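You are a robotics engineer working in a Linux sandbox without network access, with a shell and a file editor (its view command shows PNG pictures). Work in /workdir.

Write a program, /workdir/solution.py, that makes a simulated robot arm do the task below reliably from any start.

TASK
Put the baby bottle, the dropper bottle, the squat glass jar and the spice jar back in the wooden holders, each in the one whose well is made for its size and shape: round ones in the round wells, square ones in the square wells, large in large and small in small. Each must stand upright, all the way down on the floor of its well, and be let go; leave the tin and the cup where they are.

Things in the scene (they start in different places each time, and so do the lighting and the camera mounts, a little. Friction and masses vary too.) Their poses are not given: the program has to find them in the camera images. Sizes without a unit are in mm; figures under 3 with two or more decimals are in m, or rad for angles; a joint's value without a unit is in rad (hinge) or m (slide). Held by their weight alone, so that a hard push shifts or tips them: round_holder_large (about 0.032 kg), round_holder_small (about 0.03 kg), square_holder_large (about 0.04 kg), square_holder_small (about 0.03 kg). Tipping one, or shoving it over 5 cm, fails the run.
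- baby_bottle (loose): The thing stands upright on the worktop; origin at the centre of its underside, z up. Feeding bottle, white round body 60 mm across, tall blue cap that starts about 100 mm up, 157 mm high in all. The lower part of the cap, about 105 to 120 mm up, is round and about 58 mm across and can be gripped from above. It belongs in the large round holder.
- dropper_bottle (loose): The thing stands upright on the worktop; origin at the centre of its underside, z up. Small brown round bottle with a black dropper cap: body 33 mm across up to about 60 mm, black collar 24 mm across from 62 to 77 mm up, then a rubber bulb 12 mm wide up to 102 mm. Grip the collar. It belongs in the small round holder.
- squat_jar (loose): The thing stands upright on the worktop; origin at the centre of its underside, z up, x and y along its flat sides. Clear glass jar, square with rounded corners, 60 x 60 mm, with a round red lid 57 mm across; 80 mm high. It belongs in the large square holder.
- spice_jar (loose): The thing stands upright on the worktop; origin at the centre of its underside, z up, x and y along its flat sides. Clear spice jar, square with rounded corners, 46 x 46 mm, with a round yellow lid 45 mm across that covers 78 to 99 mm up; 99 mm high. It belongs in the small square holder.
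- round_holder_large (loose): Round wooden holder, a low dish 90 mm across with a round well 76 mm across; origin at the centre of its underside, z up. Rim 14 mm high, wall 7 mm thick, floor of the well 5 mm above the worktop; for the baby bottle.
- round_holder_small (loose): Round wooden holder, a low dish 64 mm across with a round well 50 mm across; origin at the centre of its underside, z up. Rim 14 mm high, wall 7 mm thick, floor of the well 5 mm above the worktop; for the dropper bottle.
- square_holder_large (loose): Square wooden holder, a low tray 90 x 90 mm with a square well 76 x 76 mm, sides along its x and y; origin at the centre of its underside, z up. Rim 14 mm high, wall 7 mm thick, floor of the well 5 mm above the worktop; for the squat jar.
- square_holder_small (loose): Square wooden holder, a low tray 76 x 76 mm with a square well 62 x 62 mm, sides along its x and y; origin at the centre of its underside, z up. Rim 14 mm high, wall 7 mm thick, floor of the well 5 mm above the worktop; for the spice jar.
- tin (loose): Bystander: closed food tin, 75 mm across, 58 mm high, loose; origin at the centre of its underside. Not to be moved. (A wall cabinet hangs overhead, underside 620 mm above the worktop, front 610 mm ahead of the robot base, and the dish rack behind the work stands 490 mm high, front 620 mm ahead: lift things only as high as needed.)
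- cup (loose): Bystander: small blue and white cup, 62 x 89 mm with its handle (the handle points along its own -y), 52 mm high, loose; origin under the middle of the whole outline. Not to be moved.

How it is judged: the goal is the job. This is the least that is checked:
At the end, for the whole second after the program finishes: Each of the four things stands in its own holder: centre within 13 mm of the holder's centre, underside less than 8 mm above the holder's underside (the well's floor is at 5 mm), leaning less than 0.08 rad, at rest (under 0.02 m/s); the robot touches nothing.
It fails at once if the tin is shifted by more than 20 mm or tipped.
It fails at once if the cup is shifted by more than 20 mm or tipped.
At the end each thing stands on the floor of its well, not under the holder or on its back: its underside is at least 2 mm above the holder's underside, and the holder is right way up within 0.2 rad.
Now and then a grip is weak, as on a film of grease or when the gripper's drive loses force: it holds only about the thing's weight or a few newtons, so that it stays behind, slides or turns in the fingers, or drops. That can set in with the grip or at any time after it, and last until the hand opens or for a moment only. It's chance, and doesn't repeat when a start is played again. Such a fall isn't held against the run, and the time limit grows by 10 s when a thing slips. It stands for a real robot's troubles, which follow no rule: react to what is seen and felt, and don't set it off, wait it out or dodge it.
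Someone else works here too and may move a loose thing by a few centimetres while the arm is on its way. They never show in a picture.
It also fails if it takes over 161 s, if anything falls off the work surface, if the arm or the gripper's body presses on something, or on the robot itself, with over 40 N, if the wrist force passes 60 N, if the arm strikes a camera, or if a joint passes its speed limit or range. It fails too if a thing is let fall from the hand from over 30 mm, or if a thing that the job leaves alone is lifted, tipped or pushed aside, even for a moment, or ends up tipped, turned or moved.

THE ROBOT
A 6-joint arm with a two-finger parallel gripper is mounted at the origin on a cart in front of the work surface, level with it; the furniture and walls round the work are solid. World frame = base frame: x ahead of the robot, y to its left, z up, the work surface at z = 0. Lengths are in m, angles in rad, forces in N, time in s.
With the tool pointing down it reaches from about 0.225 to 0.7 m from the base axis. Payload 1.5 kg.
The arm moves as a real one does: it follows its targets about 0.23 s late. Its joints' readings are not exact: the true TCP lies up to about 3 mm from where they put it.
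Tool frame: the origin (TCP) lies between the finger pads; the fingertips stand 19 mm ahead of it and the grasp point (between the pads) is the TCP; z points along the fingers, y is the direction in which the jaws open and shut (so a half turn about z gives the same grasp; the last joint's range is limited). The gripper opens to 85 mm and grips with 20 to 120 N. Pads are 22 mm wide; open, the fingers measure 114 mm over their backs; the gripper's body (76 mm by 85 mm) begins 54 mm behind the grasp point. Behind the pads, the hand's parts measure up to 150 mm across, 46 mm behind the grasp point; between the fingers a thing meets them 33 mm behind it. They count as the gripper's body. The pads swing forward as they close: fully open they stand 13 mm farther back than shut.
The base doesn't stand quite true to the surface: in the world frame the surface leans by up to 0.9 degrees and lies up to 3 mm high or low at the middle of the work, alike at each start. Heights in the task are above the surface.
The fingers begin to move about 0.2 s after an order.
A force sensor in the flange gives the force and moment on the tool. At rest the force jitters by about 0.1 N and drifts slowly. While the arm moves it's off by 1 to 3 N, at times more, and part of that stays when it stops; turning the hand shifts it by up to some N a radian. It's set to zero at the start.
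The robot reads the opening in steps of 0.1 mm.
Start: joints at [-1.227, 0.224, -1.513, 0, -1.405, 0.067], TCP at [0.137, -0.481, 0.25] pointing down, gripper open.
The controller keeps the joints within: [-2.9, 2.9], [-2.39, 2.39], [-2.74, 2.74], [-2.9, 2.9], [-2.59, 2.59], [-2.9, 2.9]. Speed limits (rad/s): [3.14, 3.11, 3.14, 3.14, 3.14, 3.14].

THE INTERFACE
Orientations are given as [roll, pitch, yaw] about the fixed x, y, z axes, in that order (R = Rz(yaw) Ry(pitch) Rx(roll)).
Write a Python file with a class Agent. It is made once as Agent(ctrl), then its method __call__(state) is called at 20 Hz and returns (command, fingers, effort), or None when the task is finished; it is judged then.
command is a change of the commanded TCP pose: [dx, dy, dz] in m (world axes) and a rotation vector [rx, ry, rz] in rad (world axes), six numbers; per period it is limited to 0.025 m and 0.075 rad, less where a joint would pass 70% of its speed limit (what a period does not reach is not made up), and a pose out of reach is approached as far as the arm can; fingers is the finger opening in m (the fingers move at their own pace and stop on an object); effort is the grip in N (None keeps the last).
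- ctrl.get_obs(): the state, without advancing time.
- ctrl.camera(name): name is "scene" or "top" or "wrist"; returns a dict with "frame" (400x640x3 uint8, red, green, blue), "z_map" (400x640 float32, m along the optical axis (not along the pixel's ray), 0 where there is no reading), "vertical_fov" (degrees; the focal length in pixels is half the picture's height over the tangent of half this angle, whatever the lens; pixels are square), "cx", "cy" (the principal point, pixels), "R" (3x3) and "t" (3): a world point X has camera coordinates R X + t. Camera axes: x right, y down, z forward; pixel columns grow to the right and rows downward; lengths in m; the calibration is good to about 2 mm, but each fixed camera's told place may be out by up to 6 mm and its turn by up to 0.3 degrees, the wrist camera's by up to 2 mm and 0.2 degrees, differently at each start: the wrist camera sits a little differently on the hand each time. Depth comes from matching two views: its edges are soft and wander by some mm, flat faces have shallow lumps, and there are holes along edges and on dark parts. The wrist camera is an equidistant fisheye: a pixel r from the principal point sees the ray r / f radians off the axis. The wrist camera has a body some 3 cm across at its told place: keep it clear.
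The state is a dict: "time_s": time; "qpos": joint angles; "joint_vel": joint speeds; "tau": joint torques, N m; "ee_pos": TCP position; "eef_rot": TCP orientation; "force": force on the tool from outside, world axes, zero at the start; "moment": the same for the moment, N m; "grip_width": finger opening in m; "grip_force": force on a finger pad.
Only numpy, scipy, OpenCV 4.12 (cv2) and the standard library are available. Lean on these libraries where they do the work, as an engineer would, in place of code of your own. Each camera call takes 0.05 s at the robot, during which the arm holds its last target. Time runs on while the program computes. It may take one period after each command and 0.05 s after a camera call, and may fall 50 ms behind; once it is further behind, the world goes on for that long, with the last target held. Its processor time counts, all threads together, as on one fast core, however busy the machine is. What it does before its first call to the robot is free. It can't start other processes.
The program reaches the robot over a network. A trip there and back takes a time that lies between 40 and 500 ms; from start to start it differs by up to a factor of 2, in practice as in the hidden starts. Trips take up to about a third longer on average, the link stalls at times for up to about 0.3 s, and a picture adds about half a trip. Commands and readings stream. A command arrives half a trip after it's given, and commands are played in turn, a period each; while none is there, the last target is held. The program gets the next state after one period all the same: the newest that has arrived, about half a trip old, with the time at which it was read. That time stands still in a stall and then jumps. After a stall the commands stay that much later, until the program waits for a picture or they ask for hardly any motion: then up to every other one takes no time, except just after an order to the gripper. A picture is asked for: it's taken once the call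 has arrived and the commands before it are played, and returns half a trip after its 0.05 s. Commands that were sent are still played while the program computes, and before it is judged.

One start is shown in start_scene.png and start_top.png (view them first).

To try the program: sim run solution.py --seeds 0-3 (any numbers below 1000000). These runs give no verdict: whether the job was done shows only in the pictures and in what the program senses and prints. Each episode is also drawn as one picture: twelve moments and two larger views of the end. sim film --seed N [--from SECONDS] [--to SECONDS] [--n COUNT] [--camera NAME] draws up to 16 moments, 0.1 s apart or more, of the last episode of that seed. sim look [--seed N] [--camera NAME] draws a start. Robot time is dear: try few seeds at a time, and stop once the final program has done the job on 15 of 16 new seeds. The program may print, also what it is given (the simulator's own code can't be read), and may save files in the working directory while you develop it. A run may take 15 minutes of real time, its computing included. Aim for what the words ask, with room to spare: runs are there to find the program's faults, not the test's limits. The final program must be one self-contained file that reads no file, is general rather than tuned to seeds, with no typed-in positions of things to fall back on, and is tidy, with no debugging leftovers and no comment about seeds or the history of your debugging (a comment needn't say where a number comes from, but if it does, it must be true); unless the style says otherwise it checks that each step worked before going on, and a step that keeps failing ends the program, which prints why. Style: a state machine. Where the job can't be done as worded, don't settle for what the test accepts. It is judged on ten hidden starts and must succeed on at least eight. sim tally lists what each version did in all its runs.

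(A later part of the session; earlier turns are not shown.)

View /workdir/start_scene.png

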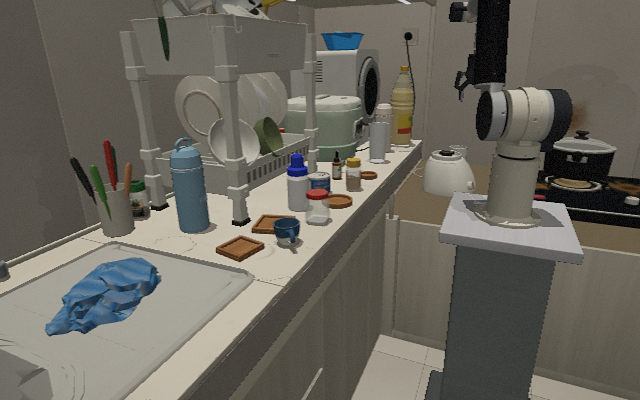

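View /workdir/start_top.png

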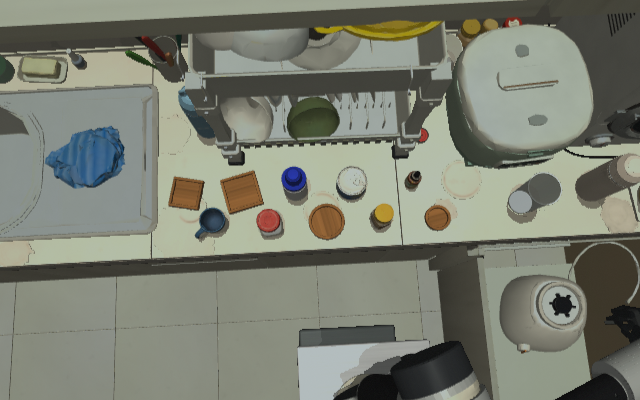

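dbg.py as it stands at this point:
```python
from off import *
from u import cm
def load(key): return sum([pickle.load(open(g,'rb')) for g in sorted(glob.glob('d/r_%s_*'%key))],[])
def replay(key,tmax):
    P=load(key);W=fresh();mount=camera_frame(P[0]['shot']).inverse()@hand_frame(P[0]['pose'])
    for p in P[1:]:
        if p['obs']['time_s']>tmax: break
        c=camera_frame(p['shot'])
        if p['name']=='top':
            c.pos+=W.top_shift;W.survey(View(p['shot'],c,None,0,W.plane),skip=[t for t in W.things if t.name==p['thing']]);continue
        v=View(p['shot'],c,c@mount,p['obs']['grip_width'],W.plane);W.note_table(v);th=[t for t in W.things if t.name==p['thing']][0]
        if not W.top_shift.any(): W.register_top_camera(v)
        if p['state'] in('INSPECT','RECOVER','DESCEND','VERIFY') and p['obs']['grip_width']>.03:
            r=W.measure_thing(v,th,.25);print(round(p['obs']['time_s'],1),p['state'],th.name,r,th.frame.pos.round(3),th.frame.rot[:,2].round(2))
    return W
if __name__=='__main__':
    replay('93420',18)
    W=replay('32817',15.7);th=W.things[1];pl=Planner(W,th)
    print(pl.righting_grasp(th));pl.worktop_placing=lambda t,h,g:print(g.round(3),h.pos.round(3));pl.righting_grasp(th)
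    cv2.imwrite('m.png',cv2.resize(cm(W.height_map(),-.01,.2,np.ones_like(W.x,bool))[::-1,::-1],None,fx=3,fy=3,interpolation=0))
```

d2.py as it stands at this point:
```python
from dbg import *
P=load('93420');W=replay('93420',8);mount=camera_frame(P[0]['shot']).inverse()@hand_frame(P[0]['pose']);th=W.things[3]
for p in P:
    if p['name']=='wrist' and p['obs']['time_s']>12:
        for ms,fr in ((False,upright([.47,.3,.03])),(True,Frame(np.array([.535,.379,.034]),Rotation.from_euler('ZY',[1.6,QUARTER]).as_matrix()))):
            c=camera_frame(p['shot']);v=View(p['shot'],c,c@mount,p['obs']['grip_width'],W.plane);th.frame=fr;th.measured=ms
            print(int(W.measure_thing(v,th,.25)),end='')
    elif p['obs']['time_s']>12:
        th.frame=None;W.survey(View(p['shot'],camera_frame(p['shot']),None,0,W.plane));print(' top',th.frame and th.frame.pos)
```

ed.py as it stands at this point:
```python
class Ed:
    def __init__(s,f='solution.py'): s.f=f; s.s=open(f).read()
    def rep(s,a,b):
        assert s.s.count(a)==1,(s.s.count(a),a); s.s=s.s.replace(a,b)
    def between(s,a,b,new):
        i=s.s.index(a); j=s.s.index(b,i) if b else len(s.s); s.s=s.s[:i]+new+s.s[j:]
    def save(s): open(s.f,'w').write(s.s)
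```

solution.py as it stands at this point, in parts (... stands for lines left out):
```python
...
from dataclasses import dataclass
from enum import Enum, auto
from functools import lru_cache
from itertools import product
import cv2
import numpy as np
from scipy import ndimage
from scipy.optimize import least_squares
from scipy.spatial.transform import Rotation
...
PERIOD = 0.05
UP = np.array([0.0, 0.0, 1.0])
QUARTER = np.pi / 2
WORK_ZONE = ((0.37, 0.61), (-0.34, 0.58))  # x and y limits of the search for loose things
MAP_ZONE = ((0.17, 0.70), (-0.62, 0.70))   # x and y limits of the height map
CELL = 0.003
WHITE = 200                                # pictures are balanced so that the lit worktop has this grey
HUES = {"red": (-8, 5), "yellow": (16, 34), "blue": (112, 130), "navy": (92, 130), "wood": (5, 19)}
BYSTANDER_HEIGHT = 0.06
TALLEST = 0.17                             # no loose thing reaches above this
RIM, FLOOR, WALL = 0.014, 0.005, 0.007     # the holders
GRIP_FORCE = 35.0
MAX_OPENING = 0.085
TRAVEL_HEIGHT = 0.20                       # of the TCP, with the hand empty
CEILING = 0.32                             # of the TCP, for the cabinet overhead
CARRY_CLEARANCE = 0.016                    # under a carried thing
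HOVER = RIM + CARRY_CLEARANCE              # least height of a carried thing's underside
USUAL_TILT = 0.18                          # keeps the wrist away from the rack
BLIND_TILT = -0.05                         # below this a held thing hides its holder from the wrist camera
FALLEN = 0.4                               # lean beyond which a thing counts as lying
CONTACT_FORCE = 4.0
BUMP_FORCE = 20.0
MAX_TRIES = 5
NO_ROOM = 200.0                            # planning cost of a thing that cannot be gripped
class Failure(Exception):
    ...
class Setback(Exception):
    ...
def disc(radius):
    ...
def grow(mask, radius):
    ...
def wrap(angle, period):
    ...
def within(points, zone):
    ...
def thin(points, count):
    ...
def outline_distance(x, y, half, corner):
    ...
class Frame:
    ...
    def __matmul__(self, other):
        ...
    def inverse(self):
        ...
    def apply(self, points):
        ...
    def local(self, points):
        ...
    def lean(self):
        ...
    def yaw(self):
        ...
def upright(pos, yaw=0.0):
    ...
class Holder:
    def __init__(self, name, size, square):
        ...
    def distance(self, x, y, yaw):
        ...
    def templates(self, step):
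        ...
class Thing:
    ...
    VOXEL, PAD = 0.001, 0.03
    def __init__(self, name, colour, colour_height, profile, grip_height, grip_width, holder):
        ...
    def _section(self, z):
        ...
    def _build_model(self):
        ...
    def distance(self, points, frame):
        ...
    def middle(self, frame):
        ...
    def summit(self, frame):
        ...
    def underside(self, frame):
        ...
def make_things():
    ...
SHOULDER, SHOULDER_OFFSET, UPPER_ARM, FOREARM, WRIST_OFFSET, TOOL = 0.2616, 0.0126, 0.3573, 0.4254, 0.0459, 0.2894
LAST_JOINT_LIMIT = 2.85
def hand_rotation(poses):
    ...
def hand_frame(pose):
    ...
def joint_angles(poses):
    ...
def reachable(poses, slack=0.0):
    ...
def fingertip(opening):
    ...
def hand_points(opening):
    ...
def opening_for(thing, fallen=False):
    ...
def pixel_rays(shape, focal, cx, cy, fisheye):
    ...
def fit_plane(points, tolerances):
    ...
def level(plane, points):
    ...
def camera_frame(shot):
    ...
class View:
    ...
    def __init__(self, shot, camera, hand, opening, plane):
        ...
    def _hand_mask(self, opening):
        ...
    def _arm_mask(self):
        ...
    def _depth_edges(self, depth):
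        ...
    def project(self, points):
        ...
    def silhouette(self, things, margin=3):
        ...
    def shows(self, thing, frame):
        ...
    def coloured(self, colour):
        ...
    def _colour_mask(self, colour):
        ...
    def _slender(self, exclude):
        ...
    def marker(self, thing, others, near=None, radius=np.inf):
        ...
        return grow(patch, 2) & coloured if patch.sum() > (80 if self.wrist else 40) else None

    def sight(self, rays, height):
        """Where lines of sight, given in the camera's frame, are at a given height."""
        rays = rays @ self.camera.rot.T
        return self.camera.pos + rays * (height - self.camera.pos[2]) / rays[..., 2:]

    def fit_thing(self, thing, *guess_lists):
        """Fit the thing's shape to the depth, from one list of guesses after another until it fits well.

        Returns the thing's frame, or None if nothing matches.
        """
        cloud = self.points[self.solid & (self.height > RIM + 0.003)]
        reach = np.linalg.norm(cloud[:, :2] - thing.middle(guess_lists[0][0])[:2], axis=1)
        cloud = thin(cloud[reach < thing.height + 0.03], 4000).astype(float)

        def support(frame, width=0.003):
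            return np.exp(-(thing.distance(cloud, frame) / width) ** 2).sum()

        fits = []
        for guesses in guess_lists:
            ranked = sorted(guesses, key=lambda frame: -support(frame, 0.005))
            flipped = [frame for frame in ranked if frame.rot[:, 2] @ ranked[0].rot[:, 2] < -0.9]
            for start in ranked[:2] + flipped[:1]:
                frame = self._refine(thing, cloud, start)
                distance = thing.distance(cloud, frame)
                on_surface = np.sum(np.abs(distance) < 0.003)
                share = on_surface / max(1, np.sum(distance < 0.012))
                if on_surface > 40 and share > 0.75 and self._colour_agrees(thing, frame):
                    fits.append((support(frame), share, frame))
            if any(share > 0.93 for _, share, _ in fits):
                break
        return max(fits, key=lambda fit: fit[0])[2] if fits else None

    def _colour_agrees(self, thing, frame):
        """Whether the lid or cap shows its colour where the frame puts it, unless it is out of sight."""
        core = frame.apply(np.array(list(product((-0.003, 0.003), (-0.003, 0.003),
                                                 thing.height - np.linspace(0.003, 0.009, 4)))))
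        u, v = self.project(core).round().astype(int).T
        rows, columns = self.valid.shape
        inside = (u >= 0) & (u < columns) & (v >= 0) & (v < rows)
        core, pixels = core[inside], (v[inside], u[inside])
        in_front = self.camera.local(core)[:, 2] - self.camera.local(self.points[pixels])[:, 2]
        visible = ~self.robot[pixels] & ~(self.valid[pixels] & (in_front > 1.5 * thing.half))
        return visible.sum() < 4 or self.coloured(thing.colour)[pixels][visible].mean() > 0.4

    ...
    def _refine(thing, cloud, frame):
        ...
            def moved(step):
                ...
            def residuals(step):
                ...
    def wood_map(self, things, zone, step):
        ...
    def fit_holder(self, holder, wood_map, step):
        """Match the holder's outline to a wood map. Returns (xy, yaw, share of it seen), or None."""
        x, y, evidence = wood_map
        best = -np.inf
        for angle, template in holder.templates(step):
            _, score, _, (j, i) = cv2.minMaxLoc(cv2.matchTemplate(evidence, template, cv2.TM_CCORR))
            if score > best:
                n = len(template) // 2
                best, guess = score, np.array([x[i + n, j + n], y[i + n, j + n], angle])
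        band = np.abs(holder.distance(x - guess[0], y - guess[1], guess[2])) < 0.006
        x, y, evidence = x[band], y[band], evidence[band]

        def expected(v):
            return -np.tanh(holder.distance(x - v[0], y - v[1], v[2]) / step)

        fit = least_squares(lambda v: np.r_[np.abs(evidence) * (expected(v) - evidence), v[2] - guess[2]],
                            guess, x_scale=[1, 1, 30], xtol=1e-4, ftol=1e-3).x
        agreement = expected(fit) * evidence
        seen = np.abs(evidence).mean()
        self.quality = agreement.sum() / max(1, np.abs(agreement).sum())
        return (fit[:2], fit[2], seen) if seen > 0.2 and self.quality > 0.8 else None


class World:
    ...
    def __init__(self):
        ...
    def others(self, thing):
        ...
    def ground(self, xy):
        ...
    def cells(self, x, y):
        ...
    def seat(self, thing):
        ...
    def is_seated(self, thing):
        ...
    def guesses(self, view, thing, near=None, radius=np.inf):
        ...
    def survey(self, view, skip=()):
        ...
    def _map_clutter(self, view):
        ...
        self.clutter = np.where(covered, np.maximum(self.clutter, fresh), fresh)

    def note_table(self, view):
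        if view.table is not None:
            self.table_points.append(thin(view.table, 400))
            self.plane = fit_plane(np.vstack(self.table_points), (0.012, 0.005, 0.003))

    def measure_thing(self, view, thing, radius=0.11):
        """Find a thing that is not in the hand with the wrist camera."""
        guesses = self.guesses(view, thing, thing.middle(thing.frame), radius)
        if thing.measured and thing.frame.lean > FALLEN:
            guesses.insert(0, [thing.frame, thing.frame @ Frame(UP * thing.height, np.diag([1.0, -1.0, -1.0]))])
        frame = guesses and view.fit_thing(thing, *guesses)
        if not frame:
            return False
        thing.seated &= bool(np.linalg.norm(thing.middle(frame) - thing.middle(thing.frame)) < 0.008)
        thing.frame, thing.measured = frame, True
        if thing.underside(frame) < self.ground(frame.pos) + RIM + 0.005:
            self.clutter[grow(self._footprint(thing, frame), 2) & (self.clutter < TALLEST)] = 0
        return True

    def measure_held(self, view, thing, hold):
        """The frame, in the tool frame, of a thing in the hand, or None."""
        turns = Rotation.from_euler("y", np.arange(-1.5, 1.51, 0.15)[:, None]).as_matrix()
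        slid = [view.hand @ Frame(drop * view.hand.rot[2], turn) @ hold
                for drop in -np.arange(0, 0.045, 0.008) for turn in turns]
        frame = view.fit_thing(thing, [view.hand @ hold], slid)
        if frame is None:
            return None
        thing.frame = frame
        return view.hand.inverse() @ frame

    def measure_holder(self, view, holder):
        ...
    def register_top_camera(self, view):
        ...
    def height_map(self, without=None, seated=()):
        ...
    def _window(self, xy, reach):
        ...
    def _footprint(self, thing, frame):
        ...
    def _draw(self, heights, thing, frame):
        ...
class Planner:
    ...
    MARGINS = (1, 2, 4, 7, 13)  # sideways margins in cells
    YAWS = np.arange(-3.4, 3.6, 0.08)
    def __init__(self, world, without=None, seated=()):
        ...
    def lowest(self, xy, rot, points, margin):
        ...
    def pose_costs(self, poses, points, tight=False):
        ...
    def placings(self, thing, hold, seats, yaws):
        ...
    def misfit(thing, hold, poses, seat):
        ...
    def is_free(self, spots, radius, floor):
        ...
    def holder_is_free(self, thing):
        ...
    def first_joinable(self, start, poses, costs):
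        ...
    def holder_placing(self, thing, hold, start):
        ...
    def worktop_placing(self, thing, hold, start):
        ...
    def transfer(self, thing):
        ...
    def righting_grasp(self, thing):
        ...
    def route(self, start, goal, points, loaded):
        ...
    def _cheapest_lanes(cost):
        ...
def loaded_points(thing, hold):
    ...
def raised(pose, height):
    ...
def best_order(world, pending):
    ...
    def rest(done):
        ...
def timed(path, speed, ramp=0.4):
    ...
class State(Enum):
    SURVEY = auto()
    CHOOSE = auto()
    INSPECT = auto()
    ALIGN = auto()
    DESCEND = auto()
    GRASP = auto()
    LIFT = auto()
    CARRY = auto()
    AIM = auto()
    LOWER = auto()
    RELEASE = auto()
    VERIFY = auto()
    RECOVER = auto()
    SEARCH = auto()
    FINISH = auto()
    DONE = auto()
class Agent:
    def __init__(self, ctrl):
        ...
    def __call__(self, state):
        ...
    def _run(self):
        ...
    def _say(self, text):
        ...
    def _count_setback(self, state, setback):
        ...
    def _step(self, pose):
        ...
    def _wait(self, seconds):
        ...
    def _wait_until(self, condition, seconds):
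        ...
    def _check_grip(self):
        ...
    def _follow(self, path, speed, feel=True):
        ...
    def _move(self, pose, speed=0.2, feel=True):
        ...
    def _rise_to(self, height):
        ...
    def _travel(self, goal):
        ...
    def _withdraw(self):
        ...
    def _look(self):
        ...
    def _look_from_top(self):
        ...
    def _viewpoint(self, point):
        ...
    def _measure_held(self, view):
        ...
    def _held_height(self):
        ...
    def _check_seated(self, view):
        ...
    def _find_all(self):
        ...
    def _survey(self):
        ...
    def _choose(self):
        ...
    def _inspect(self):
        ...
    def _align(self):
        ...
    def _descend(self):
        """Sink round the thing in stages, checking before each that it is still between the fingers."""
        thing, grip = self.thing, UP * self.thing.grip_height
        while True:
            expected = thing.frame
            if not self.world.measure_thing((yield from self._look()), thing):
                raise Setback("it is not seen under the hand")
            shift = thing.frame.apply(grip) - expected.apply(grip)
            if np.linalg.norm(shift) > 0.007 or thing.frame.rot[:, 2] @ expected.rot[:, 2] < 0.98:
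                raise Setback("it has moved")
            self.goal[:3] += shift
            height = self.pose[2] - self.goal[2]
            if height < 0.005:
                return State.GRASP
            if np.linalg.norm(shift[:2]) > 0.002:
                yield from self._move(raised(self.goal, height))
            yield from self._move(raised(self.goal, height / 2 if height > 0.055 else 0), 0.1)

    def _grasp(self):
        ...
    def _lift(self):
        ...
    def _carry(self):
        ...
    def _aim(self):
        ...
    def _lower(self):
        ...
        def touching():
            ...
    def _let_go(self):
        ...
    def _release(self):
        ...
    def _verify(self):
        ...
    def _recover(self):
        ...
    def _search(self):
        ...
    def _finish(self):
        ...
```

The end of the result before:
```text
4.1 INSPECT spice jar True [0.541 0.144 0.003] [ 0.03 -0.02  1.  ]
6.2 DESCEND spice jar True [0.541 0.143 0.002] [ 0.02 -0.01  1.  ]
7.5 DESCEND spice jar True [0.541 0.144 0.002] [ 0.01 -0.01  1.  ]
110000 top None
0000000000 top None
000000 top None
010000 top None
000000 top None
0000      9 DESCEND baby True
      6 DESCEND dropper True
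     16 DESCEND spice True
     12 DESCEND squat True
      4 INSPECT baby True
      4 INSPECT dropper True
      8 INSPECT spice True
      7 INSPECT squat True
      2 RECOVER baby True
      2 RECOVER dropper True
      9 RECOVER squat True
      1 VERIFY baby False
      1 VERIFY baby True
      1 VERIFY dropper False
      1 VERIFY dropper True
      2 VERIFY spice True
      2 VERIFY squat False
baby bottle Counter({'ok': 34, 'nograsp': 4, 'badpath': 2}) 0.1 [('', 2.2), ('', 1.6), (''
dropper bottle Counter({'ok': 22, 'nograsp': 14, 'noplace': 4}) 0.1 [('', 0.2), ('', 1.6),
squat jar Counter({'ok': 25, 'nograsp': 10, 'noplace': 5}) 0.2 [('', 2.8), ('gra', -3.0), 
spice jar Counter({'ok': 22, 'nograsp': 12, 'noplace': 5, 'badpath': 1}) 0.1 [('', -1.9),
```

```bash
cd /workdir; cat > d2.py <<'E'
from dbg import *
P=load('93420');W=replay('93420',8);mount=camera_frame(P[0]['shot']).inverse()@hand_frame(P[0]['pose']);th=W.things[3];ims=[]
for p in P:
    if p['name']=='wrist' and p['obs']['time_s']>12:
        for ms,fr in ((False,upright([.47,.3,.03])),(True,Frame(np.array([.535,.379,.034]),Rotation.from_euler('ZY',[1.6,QUARTER]).as_matrix()))):
            c=camera_frame(p['shot']);v=View(p['shot'],c,c@mount,p['obs']['grip_width'],W.plane);th.frame=fr;th.measured=ms
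            if W.measure_thing(v,th,.25):
                cl=v.points[v.solid&(v.height>.017)];d=th.distance(cl,th.frame);print(p['obs']['time_s'],(abs(d)<.003).sum()/(d<.012).sum())
                im=p['shot']['frame'][...,::-1].copy()
                for q in v.project(th.frame.apply(th.skin)).round().astype(int): cv2.circle(im,q,1,(0,0,255))
                ims.append(im)
cv2.imwrite('m.png',np.hstack(ims))
E
python3 d2.py
```

View /workdir/m.png

```text
4.1 INSPECT spice jar True [0.541 0.144 0.003] [ 0.03 -0.02  1.  ]
6.2 DESCEND spice jar True [0.541 0.143 0.002] [ 0.02 -0.01  1.  ]
7.5 DESCEND spice jar True [0.541 0.144 0.002] [ 0.01 -0.01  1.  ]
12.175 0.952191235059761
12.175 0.9434343434343434
36.475 0.8902539748090027
```

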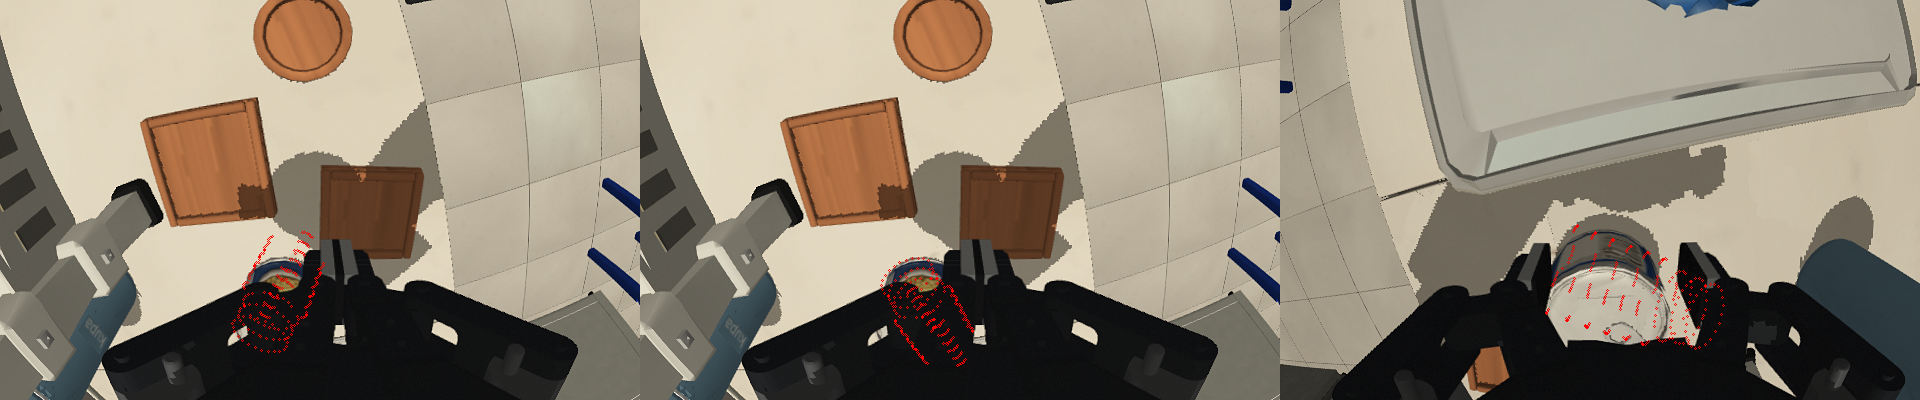

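```bash
cd /workdir; python3 - <<'E'
from ed import Ed
e=Ed()
e.rep('def fit_thing(self, thing, *guess_lists):','def fit_thing(self, thing, guess_lists, tracking):')
e.rep('''        Returns the thing's frame, or None if nothing matches.
''','''        Returns the thing's frame, or None if nothing matches. Unless the thing is being tracked,
        its lid or cap must be in sight to tell it from other things.
''')
e.rep('self._colour_agrees(thing, frame):','self._colour_agrees(thing, frame, tracking):')
e.rep('''    def _colour_agrees(self, thing, frame):
        """Whether the lid or cap shows its colour where the frame puts it, unless it is out of sight."""''','''    def _colour_agrees(self, thing, frame, if_hidden):
        """Whether the lid or cap shows its colour where the frame puts it."""''')
e.rep('return visible.sum() < 4 or self.coloured','return if_hidden if visible.sum() < 4 else self.coloured')
e.rep('def measure_thing(self, view, thing, radius=0.11):','def measure_thing(self, view, thing, radius=0.11, tracking=False):')
e.rep('view.fit_thing(thing, *guesses)','view.fit_thing(thing, guesses, tracking)')
e.rep('view.fit_thing(thing, [view.hand @ hold], slid)','view.fit_thing(thing, [[view.hand @ hold], slid], tracking=True)')
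e.rep('self.world.measure_thing((yield from self._look()), thing):','self.world.measure_thing((yield from self._look()), thing, tracking=True):')
e.rep('''        self.quality = agreement.sum() / max(1, np.abs(agreement).sum())
        return (fit[:2], fit[2], seen) if seen > 0.2 and self.quality > 0.8 else None''','''        matches = agreement.sum() > 0.8 * np.abs(agreement).sum()
        return (fit[:2], fit[2], seen) if seen > 0.2 and matches else None''')
e.save()
E
python3 d2.py 2>&1 | tail -3; cat solution.py | sed -n 1,660p
```

```bash
cd /workdir; sed -n '661,1080p' solution.py
```

```bash
cd /workdir; sed -n '1081,$p' solution.py; awk 'length>120{print NR": "length}' solution.py; python3 -m pyflakes solution.py
```

```text
6.2 DESCEND spice jar True [0.541 0.143 0.002] [ 0.02 -0.01  1.  ]
7.5 DESCEND spice jar True [0.541 0.144 0.002] [ 0.01 -0.01  1.  ]
12.175 0.9434343434343434
"""Stand two bottles and two jars in their wooden holders.

The top camera gives the layout and a height map of what must not be touched.
The wrist camera measures each thing before it is gripped, then the thing in
the hand against its holder. `Agent` is a state machine: each state is a
generator that yields commands and returns the next state.

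A hand pose is [x, y, z, yaw, tilt]. The tilt is about the axis of the jaws,
which stays level; a positive tilt leans the hand towards its camera.
"""
from dataclasses import dataclass
from enum import Enum, auto
from functools import lru_cache
from itertools import product

import cv2
import numpy as np
from scipy import ndimage
from scipy.optimize import least_squares
from scipy.spatial.transform import Rotation

cv2.setNumThreads(1)

PERIOD = 0.05
UP = np.array([0.0, 0.0, 1.0])
QUARTER = np.pi / 2

WORK_ZONE = ((0.37, 0.61), (-0.34, 0.58))  # x and y limits of the search for loose things
MAP_ZONE = ((0.17, 0.70), (-0.62, 0.70))   # x and y limits of the height map
CELL = 0.003
WHITE = 200                                # pictures are balanced so that the lit worktop has this grey
HUES = {"red": (-8, 5), "yellow": (16, 34), "blue": (112, 130), "navy": (92, 130), "wood": (5, 19)}
BYSTANDER_HEIGHT = 0.06
TALLEST = 0.17                             # no loose thing reaches above this
RIM, FLOOR, WALL = 0.014, 0.005, 0.007     # the holders

GRIP_FORCE = 35.0
MAX_OPENING = 0.085
TRAVEL_HEIGHT = 0.20                       # of the TCP, with the hand empty
CEILING = 0.32                             # of the TCP, for the cabinet overhead
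CARRY_CLEARANCE = 0.016                    # under a carried thing
HOVER = RIM + CARRY_CLEARANCE              # least height of a carried thing's underside
USUAL_TILT = 0.18                          # keeps the wrist away from the rack
BLIND_TILT = -0.05                         # below this a held thing hides its holder from the wrist camera
FALLEN = 0.4                               # lean beyond which a thing counts as lying
CONTACT_FORCE = 4.0
BUMP_FORCE = 20.0
MAX_TRIES = 5
NO_ROOM = 200.0                            # planning cost of a thing that cannot be gripped


class Failure(Exception):
    """The job cannot go on."""


class Setback(Exception):
    """A step did not work and may be tried again."""


def disc(radius):
    return cv2.getStructuringElement(cv2.MORPH_ELLIPSE, (2 * radius + 1,) * 2)


def grow(mask, radius):
    return cv2.dilate(mask.astype(np.uint8), disc(radius)) > 0


def wrap(angle, period):
    return (angle + period / 2) % period - period / 2


def within(points, zone):
    (x0, x1), (y0, y1) = zone
    x, y = points[..., 0], points[..., 1]
    return (x > x0) & (x < x1) & (y > y0) & (y < y1)


def thin(points, count):
    return points[::max(1, len(points) // count)]


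def outline_distance(x, y, half, corner):
    """Signed distance from a square with rounded corners (a circle if corner == half)."""
    dx, dy = np.abs(x) - half + corner, np.abs(y) - half + corner
    return np.hypot(np.maximum(dx, 0), np.maximum(dy, 0)) + np.minimum(np.maximum(dx, dy), 0) - corner


# ------------------------------------------------------------------ the things

@dataclass
class Frame:
    """A rigid placement."""
    pos: np.ndarray
    rot: np.ndarray

    def __matmul__(self, other):
        return Frame(self.apply(other.pos), self.rot @ other.rot)

    def inverse(self):
        return Frame(-self.pos @ self.rot, self.rot.T)

    def apply(self, points):
        return points @ self.rot.T + self.pos

    def local(self, points):
        return (points - self.pos) @ self.rot

    @property
    def lean(self):
        return np.arccos(np.clip(self.rot[2, 2], -1, 1))

    @property
    def yaw(self):
        return np.arctan2(self.rot[1, 0], self.rot[0, 0])


def upright(pos, yaw=0.0):
    return Frame(np.array(pos, float), Rotation.from_euler("z", yaw).as_matrix())


class Holder:
    def __init__(self, name, size, square):
        self.name, self.half, self.square = name, size / 2, square
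        self.xy, self.yaw = None, 0.0
        self.ground = None      # height of the worktop under it, once seen from the wrist

    def distance(self, x, y, yaw):
        """Signed distance from the outline, of points given from the centre."""
        c, s = np.cos(yaw), np.sin(yaw)
        return outline_distance(c * x + s * y, c * y - s * x, self.half, 0 if self.square else self.half)

    @lru_cache(maxsize=None)
    def templates(self, step):
        """(yaw, image) pairs: +1 in a band inside the outline, -1 in a band outside."""
        n = int((self.half * (1.42 if self.square else 1) + 0.007) / step)
        x, y = np.mgrid[-n:n + 1, -n:n + 1] * step
        yaws = np.arange(0, QUARTER, QUARTER / 15) if self.square else [0.0]
        distances = [self.distance(x, y, yaw) for yaw in yaws]
        return [(yaw, (-np.sign(d) * (d > -0.009) * (d < 0.006)).astype(np.float32))
                for yaw, d in zip(yaws, distances)]


class Thing:
    """A bottle or jar. Its profile lists (height, half width, corner radius) in mm."""
    VOXEL, PAD = 0.001, 0.03

    def __init__(self, name, colour, colour_height, profile, grip_height, grip_width, holder):
        self.name, self.holder = name, holder
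        self.colour, self.colour_height = colour, colour_height
        self.grip_height, self.grip_width = grip_height, grip_width
        self.profile = np.array(profile) / 1000
        self.height, self.half = self.profile[-1, 0], self.profile[0, 1]
        self.square = holder.square
        self.frame = None       # where it was last seen
        self.measured = False   # whether the wrist camera gave that frame
        self.seated = False
        self.tries = 0
        self._build_model()

    def _section(self, z):
        return (np.interp(z, self.profile[:, 0], self.profile[:, k]) for k in (1, 2))

    def _build_model(self):
        reach = self.half + self.PAD
        self.corner = np.array([-reach, -reach, -self.PAD]) + self.VOXEL / 2
        x, y, z = np.ix_(*(np.arange(lo, hi, self.VOXEL) for lo, hi in
                           zip(self.corner, (reach, reach, self.height + self.PAD))))
        solid = (outline_distance(x, y, *self._section(z)) < 0) & (z > 0) & (z < self.height)
        field = np.where(solid, 0.5 - ndimage.distance_transform_edt(solid),
                         ndimage.distance_transform_edt(~solid) - 0.5)
        self.field = ndimage.gaussian_filter(field * self.VOXEL, 0.8)
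        angle = np.linspace(0, 2 * np.pi, 24, endpoint=False) + np.pi / 24
        radial = np.c_[np.cos(angle), np.sin(angle)]
        rings = [[[0, 0, 0], [0, 0, self.height]]]
        for level in np.linspace(0, self.height, 9):
            half, corner = self._section(level)
            rings.append(np.c_[np.sign(radial) * (half - corner) + radial * corner, np.full(24, level)])
        self.skin = np.vstack(rings)

    def distance(self, points, frame):
        """Signed distance of points from the surface, levelling off at PAD."""
        index = (frame.local(points) - self.corner) / self.VOXEL
        return ndimage.map_coordinates(self.field, index.T, order=1, mode="nearest")

    def middle(self, frame):
        return frame.apply(UP * self.height / 2)

    def summit(self, frame):
        return frame.apply(self.skin)[:, 2].max()

    def underside(self, frame):
        return frame.apply(self.skin)[:, 2].min()


def make_things():
    return [
        Thing("baby bottle", "blue", 0.125,
              [(0, 29.5, 29.5), (117, 28.5, 28.5), (121, 20, 20), (150, 15.5, 15.5), (156, 11, 11)],
              0.114, 0.056, Holder("large round holder", 0.090, False)),
        Thing("dropper bottle", "dark", 0.05,
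              [(0, 16.5, 16.5), (55, 16.5, 16.5), (62, 12, 12), (76, 12, 12), (78, 6, 6), (102, 5.5, 5.5)],
              0.083, 0.023, Holder("small round holder", 0.064, False)),
        Thing("squat jar", "red", 0.075,
              [(0, 30, 14), (53, 30, 14), (62, 26, 26), (68, 28, 28), (80, 28, 28)],
              0.080, 0.056, Holder("large square holder", 0.090, True)),
        Thing("spice jar", "yellow", 0.089,
              [(0, 23, 8), (68, 23, 8), (76, 22.5, 22.5), (99, 22.5, 22.5)],
              0.096, 0.045, Holder("small square holder", 0.076, True)),
    ]


# ------------------------------------------------------------------- the robot

SHOULDER, SHOULDER_OFFSET, UPPER_ARM, FOREARM, WRIST_OFFSET, TOOL = 0.2616, 0.0126, 0.3573, 0.4254, 0.0459, 0.2894
LAST_JOINT_LIMIT = 2.85


def hand_rotation(poses):
    poses = np.asarray(poses)
    return Rotation.from_euler("xyz", np.stack([np.full_like(poses[..., 0], np.pi), poses[..., 4], poses[..., 3]], -1))


def hand_frame(pose):
    return Frame(np.array(pose[:3]), hand_rotation(pose).as_matrix())


def joint_angles(poses):
    """Elbow-up inverse kinematics; the wrist's sideways offset is found by iteration."""
    rot = hand_rotation(poses).as_matrix()
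    offset = np.zeros((len(poses), 3))
    for _ in range(4):
        x, y, z = (poses[:, :3] - TOOL * rot[:, :, 2] + offset - SHOULDER * UP).T
        radius = np.sqrt(np.maximum(x * x + y * y - SHOULDER_OFFSET ** 2, 1e-6))
        q1 = np.arctan2(y, x) - np.arctan2(SHOULDER_OFFSET, radius)
        cosine = (radius ** 2 + z ** 2 - UPPER_ARM ** 2 - FOREARM ** 2) / (2 * UPPER_ARM * FOREARM)
        bend = np.arccos(np.clip(cosine, -1, 1))
        q2 = np.arctan2(radius, z) - np.arctan2(FOREARM * np.sin(bend), UPPER_ARM + FOREARM * np.cos(bend))
        forearm = Rotation.from_euler("ZY", np.c_[q1, q2 + bend]).as_matrix()
        wrist = forearm.transpose(0, 2, 1) @ rot
        q4 = np.arctan2(wrist[:, 1, 2], wrist[:, 0, 2])
        offset = WRIST_OFFSET * (forearm[:, :, 1] * np.cos(q4)[:, None] - forearm[:, :, 0] * np.sin(q4)[:, None])
    q5 = -np.arccos(np.clip(wrist[:, 2, 2], -1, 1))
    turn = q1 - poses[:, 3]
    q6 = turn + wrap(np.arctan2(-wrist[:, 2, 1], wrist[:, 2, 0]) - turn, 2 * np.pi)
    return np.c_[q1, q2, -bend, q4, q5, q6]


def reachable(poses, slack=0.0):
    """Which poses keep the joints off their limits and singularities, and the wrist off the base."""
    q = joint_angles(poses)
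    wrist = poses[:, :3] - TOOL * hand_rotation(poses).apply(UP)
    return ((q[:, 2] < -0.5 + slack) & (q[:, 2] > -2.45 - slack) & (np.abs(q[:, 3]) < 2.3 + slack)
            & (q[:, 4] < -0.45 + slack) & (q[:, 4] > -2.2 - slack)
            & (np.abs(q[:, 5]) < LAST_JOINT_LIMIT - 0.07 + 2 * slack) & (np.hypot(*wrist[:, :2].T) > 0.26 - slack / 4))


def fingertip(opening):
    """How far the fingertips stand ahead of the TCP."""
    return 0.019 - 0.013 * (opening / MAX_OPENING) ** 3


@lru_cache(maxsize=None)
def hand_points(opening):
    """Points on the fingers, the gripper's body, the camera and the wrist, in the tool frame."""
    tip, inner = fingertip(opening), opening / 2
    knuckle = 0.066 + 0.009 * (opening / MAX_OPENING) ** 2
    edges = [((inner + 0.002, tip), (inner + 0.012, tip), 0.011, 2),
             ((inner + 0.0145, tip - 0.012), (inner + 0.0145, tip - 0.04), 0.013, 3),
             ((inner + 0.02, tip - 0.043), (inner + 0.033, tip - 0.048), 0.013, 3),
             ((inner + 0.033, tip - 0.055), (knuckle, -0.085), 0.013, 4),
             ((inner + 0.005, tip - 0.04), (0.015, -0.07), 0.02, 4)]
    points = [(x, side * y, z) for start, end, half, count in edges
              for y, z in np.linspace(start, end, count) for x in (-half, 0, half) for side in (-1, 1)]
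    rings = [(0, 0, -0.054, 0.02, 8), (0, 0, -0.056, 0.043, 20), (0, 0, -0.14, 0.043, 16),
             (0, 0, -0.25, 0.06, 16), (0, 0, -0.33, 0.06, 12),
             (0.067, -0.009, -0.106, 0.01, 4), (0.067, -0.009, -0.112, 0.022, 10), (0.067, -0.009, -0.14, 0.022, 8)]
    for x, y, z, radius, count in rings:
        points += [(x + radius * np.cos(a), y + radius * np.sin(a), z) for a in np.arange(count) * 2 * np.pi / count]
    return np.array(points)


def opening_for(thing, fallen=False):
    return 2 * thing.half + 0.012 if fallen else min(MAX_OPENING, thing.grip_width + 0.03)


# ------------------------------------------------------------------ perception

@lru_cache(maxsize=None)
def pixel_rays(shape, focal, cx, cy, fisheye):
    u, v = np.meshgrid((np.arange(shape[1]) - cx) / focal, (np.arange(shape[0]) - cy) / focal)
    if fisheye:
        angle = np.hypot(u, v) + 1e-9
        u, v = u * np.tan(angle) / angle, v * np.tan(angle) / angle
    return np.dstack([u, v, np.ones_like(u)]).astype(np.float32)


def fit_plane(points, tolerances):
    """Coefficients of z = a x + b y + c through the points near the worktop."""
    design = np.c_[points[:, :2], np.ones(len(points))]
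    plane = np.array([0, 0, np.median(points[:, 2])])
    for tolerance in tolerances:
        near = np.abs(design @ plane - points[:, 2]) < tolerance
        plane = np.linalg.lstsq(design[near], points[near, 2], rcond=None)[0]
    return plane


def level(plane, points):
    return plane[0] * points[..., 0] + plane[1] * points[..., 1] + plane[2]


def camera_frame(shot):
    return Frame(np.asarray(shot["t"]), np.asarray(shot["R"])).inverse()


class View:
    """One picture as a cloud of points, with their heights above the worktop."""

    def __init__(self, shot, camera, hand, opening, plane):
        self.wrist = hand is not None
        self.camera, self.hand = camera, hand
        depth = shot["z_map"]
        self.focal = depth.shape[0] / 2 / np.tan(np.radians(shot["vertical_fov"]) / 2)
        self.centre = np.array([shot["cx"], shot["cy"]])
        self.rays = pixel_rays(depth.shape, self.focal, shot["cx"], shot["cy"], self.wrist)
        self.points = cv2.transform(self.rays * depth[..., None], np.c_[camera.rot, camera.pos])
        self.valid = depth > 0
        self.in_zone = self.valid & within(self.points, WORK_ZONE)

        table = self.in_zone & (np.abs(self.points[..., 2] - level(plane, self.points)) < 0.025)
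        table &= cv2.cvtColor(shot["frame"], cv2.COLOR_RGB2HSV)[..., 1] < 85
        self.plane, self.table, white = plane, None, np.full(3, 200.0)
        if table.sum() > 4000:
            self.table = thin(self.points[table], 3000)
            self.plane = fit_plane(self.table, (0.008, 0.004, 0.002) if self.wrist else (0.015, 0.008, 0.006))
            white = np.percentile(thin(shot["frame"][table], 3000), 70, axis=0)
        self.height = self.points[..., 2] - level(self.plane, self.points).astype(np.float32)

        balanced = cv2.transform(shot["frame"], np.diag(WHITE / white))
        self.hue, self.saturation, self.value = cv2.split(cv2.cvtColor(balanced, cv2.COLOR_RGB2HSV))
        self.bluish = (self.hue > 90) & (self.hue < 135) & (self.saturation > 60) & (self.value > 30)
        self.masks = {}
        self.robot = self._hand_mask(opening) if self.wrist else self._arm_mask()
        self.usable = self.in_zone & ~self.robot
< truncated lines 347-401 >
...= high - low) & (self.value > 20)
        vivid = cv2.dilate(cv2.medianBlur(self.saturation * in_hue, 5), np.ones((31, 31), np.uint8))
        return in_hue & (self.saturation > 35) & (self.saturation > vivid // 2)

    def _slender(self, exclude):
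        """Raised blobs in a top picture that are too small for the tin or furniture, and not blue like the cup."""
        raised = (self.valid & (self.height > RIM + 0.006) & ~self.robot & ~exclude).astype(np.uint8)
        _, labels = cv2.connectedComponents(cv2.morphologyEx(raised, cv2.MORPH_CLOSE, disc(2)))
        pixels = np.bincount(labels.ravel())
        area = pixels * (self.camera.pos[2] / self.focal) ** 2
        blue = np.bincount(labels.ravel(), grow(self.bluish & (self.value > 45), 2).ravel()) / pixels
        tall = np.bincount(labels.ravel(), (self.valid & (self.height > TALLEST)).ravel())
        return ((area < 0.0042) & (blue < 0.35) & (tall < 3))[labels]

    def marker(self, thing, others, near=None, radius=np.inf):
        """Pixels of the strongest raised patch in the thing's own colour, or None."""
        coloured = self.coloured(thing.colour)
        mask = self.usable & coloured & (self.height > RIM + 0.006)
        if near is not None:
            mask &= np.hypot(self.points[..., 0] - near[0], self.points[..., 1] - near[1]) < radius
        strength = self.saturation.astype(float) ** 2
        if thing.colour == "dark":
            known = self.silhouette(others)
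            if self.wrist:
                mask &= ~known & ~grow(self.bluish, 1) & ((self.hue < 30) | (self.hue > 170) | (self.value < 25))
            else:
                mask &= self._slender(known)
            strength = (WHITE - self.value.astype(float)) ** 2
        count, labels = cv2.connectedComponents(grow(mask, 1).astype(np.uint8))
        if count < 2:
            return None
        patch = mask & (labels == np.bincount(labels[mask], strength[mask]).argmax())
        return grow(patch, 2) & coloured if patch.sum() > (80 if self.wrist else 40) else None

    def sight(self, rays, height):
        """Where lines of sight, given in the camera's frame, are at a given height."""
        rays = rays @ self.camera.rot.T
        return self.camera.pos + rays * (height - self.camera.pos[2]) / rays[..., 2:]

    def fit_thing(self, thing, guess_lists, tracking):
        """Fit the thing's shape to the depth, from one list of guesses after another until it fits well.

        Returns the thing's frame, or None if nothing matches. Unless the thing is being tracked,
        its lid or cap must be in sight to tell it from other things.
        """
        cloud = self.points[self.solid & (self.height > RIM + 0.003)]
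        reach = np.linalg.norm(cloud[:, :2] - thing.middle(guess_lists[0][0])[:2], axis=1)
        cloud = thin(cloud[reach < thing.height + 0.03], 4000).astype(float)

        def support(frame, width=0.003):
            return np.exp(-(thing.distance(cloud, frame) / width) ** 2).sum()

        fits = []
        for guesses in guess_lists:
            ranked = sorted(guesses, key=lambda frame: -support(frame, 0.005))
            flipped = [frame for frame in ranked if frame.rot[:, 2] @ ranked[0].rot[:, 2] < -0.9]
            for start in ranked[:2] + flipped[:1]:
                frame = self._refine(thing, cloud, start)
                distance = thing.distance(cloud, frame)
                on_surface = np.sum(np.abs(distance) < 0.003)
                share = on_surface / max(1, np.sum(distance < 0.012))
                if on_surface > 40 and share > 0.75 and self._colour_agrees(thing, frame, tracking):
                    fits.append((support(frame), share, frame))
            if any(share > 0.93 for _, share, _ in fits):
                break
        return max(fits, key=lambda fit: fit[0])[2] if fits else None

    def _colour_agrees(self, thing, frame, if_hidden):
        """Whether the lid or cap shows its colour where the frame puts it."""
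        core = frame.apply(np.array(list(product((-0.003, 0.003), (-0.003, 0.003),
                                                 thing.height - np.linspace(0.003, 0.009, 4)))))
        u, v = self.project(core).round().astype(int).T
        rows, columns = self.valid.shape
        inside = (u >= 0) & (u < columns) & (v >= 0) & (v < rows)
        core, pixels = core[inside], (v[inside], u[inside])
        in_front = self.camera.local(core)[:, 2] - self.camera.local(self.points[pixels])[:, 2]
        visible = ~self.robot[pixels] & ~(self.valid[pixels] & (in_front > 1.5 * thing.half))
        return if_hidden if visible.sum() < 4 else self.coloured(thing.colour)[pixels][visible].mean() > 0.4

    @staticmethod
    def _refine(thing, cloud, frame):
        stiffness = np.array([0.01, 0.01, 0.003 if thing.square else 1.0])
        pivot = UP * thing.grip_height
        for reach, scale in ((0.015, 0.003), (0.006, 0.001)):
            points, start = thin(cloud[thing.distance(cloud, frame) < reach], 700), frame

            def moved(step):
                turn = Rotation.from_rotvec(step[3:]).as_matrix()
                return start @ Frame(step[:3] + pivot - turn @ pivot, turn)

            def residuals(step):
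                distance = thing.distance(points, moved(step))
                softened = np.sign(distance) * scale * np.sqrt(np.log1p((distance / scale) ** 2))
                return np.r_[softened, step[3:] * stiffness]

            if len(points) > 10:
                frame = moved(least_squares(residuals, np.zeros(6), x_scale=[1, 1, 1, 25, 25, 50],
                                            xtol=1e-3, ftol=1e-3, max_nfev=15).x)
        return frame

    def wood_map(self, things, zone, step):
        """Plan view of the zone: +1 where a holder can be, -1 where none is, 0 where hidden."""
        wood = cv2.morphologyEx(self.coloured("wood").astype(np.uint8), cv2.MORPH_CLOSE, disc(1 + self.wrist))
        evidence = 2 * wood.astype(np.float32) - 1
        evidence[self.robot | self.silhouette(things) | grow(self.valid & (self.height > 0.03), 2)] = 0
        x, y = np.meshgrid(np.arange(*zone[0], step), np.arange(*zone[1], step), indexing="ij")
        layers = []
        for height in (0, RIM):
            points = np.dstack([x, y, np.zeros_like(x)])
            points[..., 2] = level(self.plane, points) + height
            layers.append(cv2.remap(evidence, self.project(points), None, cv2.INTER_LINEAR))
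        return x, y, np.minimum(*layers)

    def fit_holder(self, holder, wood_map, step):
        """Match the holder's outline to a wood map. Returns (xy, yaw, share of it seen), or None."""
        x, y, evidence = wood_map
        best = -np.inf
        for angle, template in holder.templates(step):
            _, score, _, (j, i) = cv2.minMaxLoc(cv2.matchTemplate(evidence, template, cv2.TM_CCORR))
            if score > best:
                n = len(template) // 2
                best, guess = score, np.array([x[i + n, j + n], y[i + n, j + n], angle])
        band = np.abs(holder.distance(x - guess[0], y - guess[1], guess[2])) < 0.006
        x, y, evidence = x[band], y[band], evidence[band]

        def expected(v):
            return -np.tanh(holder.distance(x - v[0], y - v[1], v[2]) / step)

        fit = least_squares(lambda v: np.r_[np.abs(evidence) * (expected(v) - evidence), v[2] - guess[2]],
                            guess, x_scale=[1, 1, 30], xtol=1e-4, ftol=1e-3).x
        agreement = expected(fit) * evidence
        seen = np.abs(evidence).mean()
        matches = agreement.sum() > 0.8 * np.abs(agreement).sum()
        return (fit[:2], fit[2], seen) if seen > 0.2 and matches else None


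class World:
    """What is known about the worktop and everything on it."""

    def __init__(self):
        self.things = make_things()
        self.plane = np.zeros(3)
        self.table_points = []
        self.edge = None
        self.x, self.y = np.meshgrid(np.arange(*MAP_ZONE[0], CELL), np.arange(*MAP_ZONE[1], CELL), indexing="ij")
        self.clutter = np.zeros(self.x.shape, np.float32)   # heights of all that is not part of the job
        self.top_shift = np.zeros(3)                        # correction to the top camera's told place

    def others(self, thing):
        return [other for other in self.things if other is not thing]

    def ground(self, xy):
        return level(self.plane, np.asarray(xy))

    def cells(self, x, y):
        i = np.clip(((x - MAP_ZONE[0][0]) / CELL + 0.5).astype(np.int32), 0, self.x.shape[0] - 1)
        j = np.clip(((y - MAP_ZONE[1][0]) / CELL + 0.5).astype(np.int32), 0, self.x.shape[1] - 1)
        return i, j

    def seat(self, thing):
        """The thing's frame when it stands in its holder."""
        holder = thing.holder
        ground = self.ground(holder.xy) if holder.ground is None else holder.ground
        return upright([*holder.xy, ground + FLOOR], holder.yaw)

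    def is_seated(self, thing):
        """Whether the thing was last seen upright on the floor of its well."""
        offset = thing.frame.pos - self.seat(thing).pos
        if thing.square:
            offset = offset @ self.seat(thing).rot
        off_centre = np.abs(offset[:2]).max() if thing.square else np.hypot(*offset[:2])
        return thing.frame.lean < 0.07 and abs(offset[2]) < 0.0045 and off_centre < 0.0095

    def guesses(self, view, thing, near=None, radius=np.inf):
        """Rough frames from the thing's colour: two lists, standing and lying, the likelier first."""
        marker = view.marker(thing, self.others(thing), near, radius)
        if marker is None:
            return []
        points = view.points[marker & view.valid].astype(float)
        ray = view.rays[marker].mean(axis=0)
        summit = np.percentile(points[:, 2], 90)
        centre = points[np.abs(points[:, 2] - summit) < 0.008].mean(axis=0)
        ground = level(view.plane, centre)
        if view.wrist:
            base = [*centre[:2], max(ground, summit - thing.height)]
        else:
            base = [*view.sight(ray, ground + thing.colour_height)[:2], self.ground(centre)]
        standing = [upright(base, yaw) for yaw in np.arange(6 if thing.square else 1) * QUARTER / 6]
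        mark = view.sight(ray, max(ground + thing.half, summit - thing.half))
        rots = Rotation.from_euler("ZY", [[yaw, QUARTER] for yaw in np.arange(24) * np.pi / 12]).as_matrix()
        lying = [Frame(mark - thing.colour_height * rot[:, 2], rot) for rot in rots]
        tall = summit - ground > 2 * thing.half + 0.25 * (thing.height - 2 * thing.half)
        return [standing, lying] if tall else [lying, standing]

    def survey(self, view, skip=()):
        """Update from the top camera whatever it shows to have moved."""
        if self.edge is None:
            self.plane, self.edge = view.plane, np.percentile(view.table[:, 0], 0.5)
        cloud = view.points[view.usable & (view.height > RIM + 0.004)]
        for thing in sorted(self.things, key=lambda t: t.colour == "dark"):
            if thing in skip or (thing.frame is not None and not view.shows(thing, thing.frame)):
                continue
            guesses = self.guesses(view, thing)
            if not guesses:
                continue
            frame = max(guesses[0], key=lambda guess: np.sum(thing.distance(cloud, guess) < 0.004))
            moved = thing.frame is None or np.linalg.norm((thing.middle(frame) - thing.middle(thing.frame))[:2]) > 0.014
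            if moved and view.shows(thing, frame):
                thing.frame, thing.measured, thing.seated = frame, False, False
        wood = view.wood_map(self.things, np.add(WORK_ZONE, (-0.03, 0.03)), 0.002)
        for thing in self.things:
            holder = thing.holder
            fit = view.fit_holder(holder, wood, 0.002)
            if fit and (holder.xy is None or (fit[2] > 0.7 and np.linalg.norm(fit[0] - holder.xy) > 0.012)):
                holder.xy, holder.yaw, thing.seated = fit[0], fit[1], False
        if all(thing.frame is not None for thing in self.things):
            self._map_clutter(view)

    def _map_clutter(self, view):
        """Map the furniture and the tin by their depth, and the thin-walled cup by its colour."""
        hidden = view.robot | view.silhouette(self.things, 5)
        raised = view.valid & ~hidden & within(view.points, MAP_ZONE) & (view.height > 0.022) & (view.height < 0.55)
        raised &= ~view.coloured("wood") | (view.height > 0.035)
        raised &= cv2.morphologyEx(raised.astype(np.uint8), cv2.MORPH_OPEN, np.ones((2, 2), np.uint8)) > 0
        cup = view.coloured("navy") & ~hidden & (view.value < 0.75 * WHITE)
        cup &= grow(cup & raised & view.in_zone & (view.height < BYSTANDER_HEIGHT), 20)
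        cup = cv2.morphologyEx(cup.astype(np.uint8), cv2.MORPH_OPEN, disc(1)) > 0
        fresh = np.zeros_like(self.clutter)
        fresh[self.cells(*view.sight(view.rays[cup], self.plane[2] + 0.04)[:, :2].T)] = BYSTANDER_HEIGHT
        np.maximum.at(fresh, self.cells(*view.points[raised][:, :2].T), np.maximum(view.height[raised], BYSTANDER_HEIGHT))
        fresh = cv2.morphologyEx(fresh, cv2.MORPH_CLOSE, disc(3))
        cells = np.dstack([self.x, self.y, self.clutter])
        covered = cv2.remap(grow(hidden, 4).astype(np.uint8), view.project(cells), None, cv2.INTER_NEAREST) > 0
        self.clutter = np.where(covered, np.maximum(self.clutter, fresh), fresh)

    def note_table(self, view):
        if view.table is not None:
            self.table_points.append(thin(view.table, 400))
            self.plane = fit_plane(np.vstack(self.table_points), (0.012, 0.005, 0.003))

    def measure_thing(self, view, thing, radius=0.11, tracking=False):
        """Find a thing that is not in the hand with the wrist camera."""
        guesses = self.guesses(view, thing, thing.middle(thing.frame), radius)
        if thing.measured and thing.frame.lean > FALLEN:
            guesses.insert(0, [thing.frame, thing.frame @ Frame(UP * thing.height, np.diag([1.0, -1.0, -1.0]))])
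        frame = guesses and view.fit_thing(thing, guesses, tracking)
        if not frame:
            return False
        thing.seated &= bool(np.linalg.norm(thing.middle(frame) - thing.middle(thing.frame)) < 0.008)
        thing.frame, thing.measured = frame, True
        if thing.underside(frame) < self.ground(frame.pos) + RIM + 0.005:
            self.clutter[grow(self._footprint(thing, frame), 2) & (self.clutter < TALLEST)] = 0
        return True

    def measure_held(self, view, thing, hold):
        """The frame, in the tool frame, of a thing in the hand, or None."""
        turns = Rotation.from_euler("y", np.arange(-1.5, 1.51, 0.15)[:, None]).as_matrix()
        slid = [view.hand @ Frame(drop * view.hand.rot[2], turn) @ hold
                for drop in -np.arange(0, 0.045, 0.008) for turn in turns]
        frame = view.fit_thing(thing, [[view.hand @ hold], slid], tracking=True)
        if frame is None:
            return None
        thing.frame = frame
```

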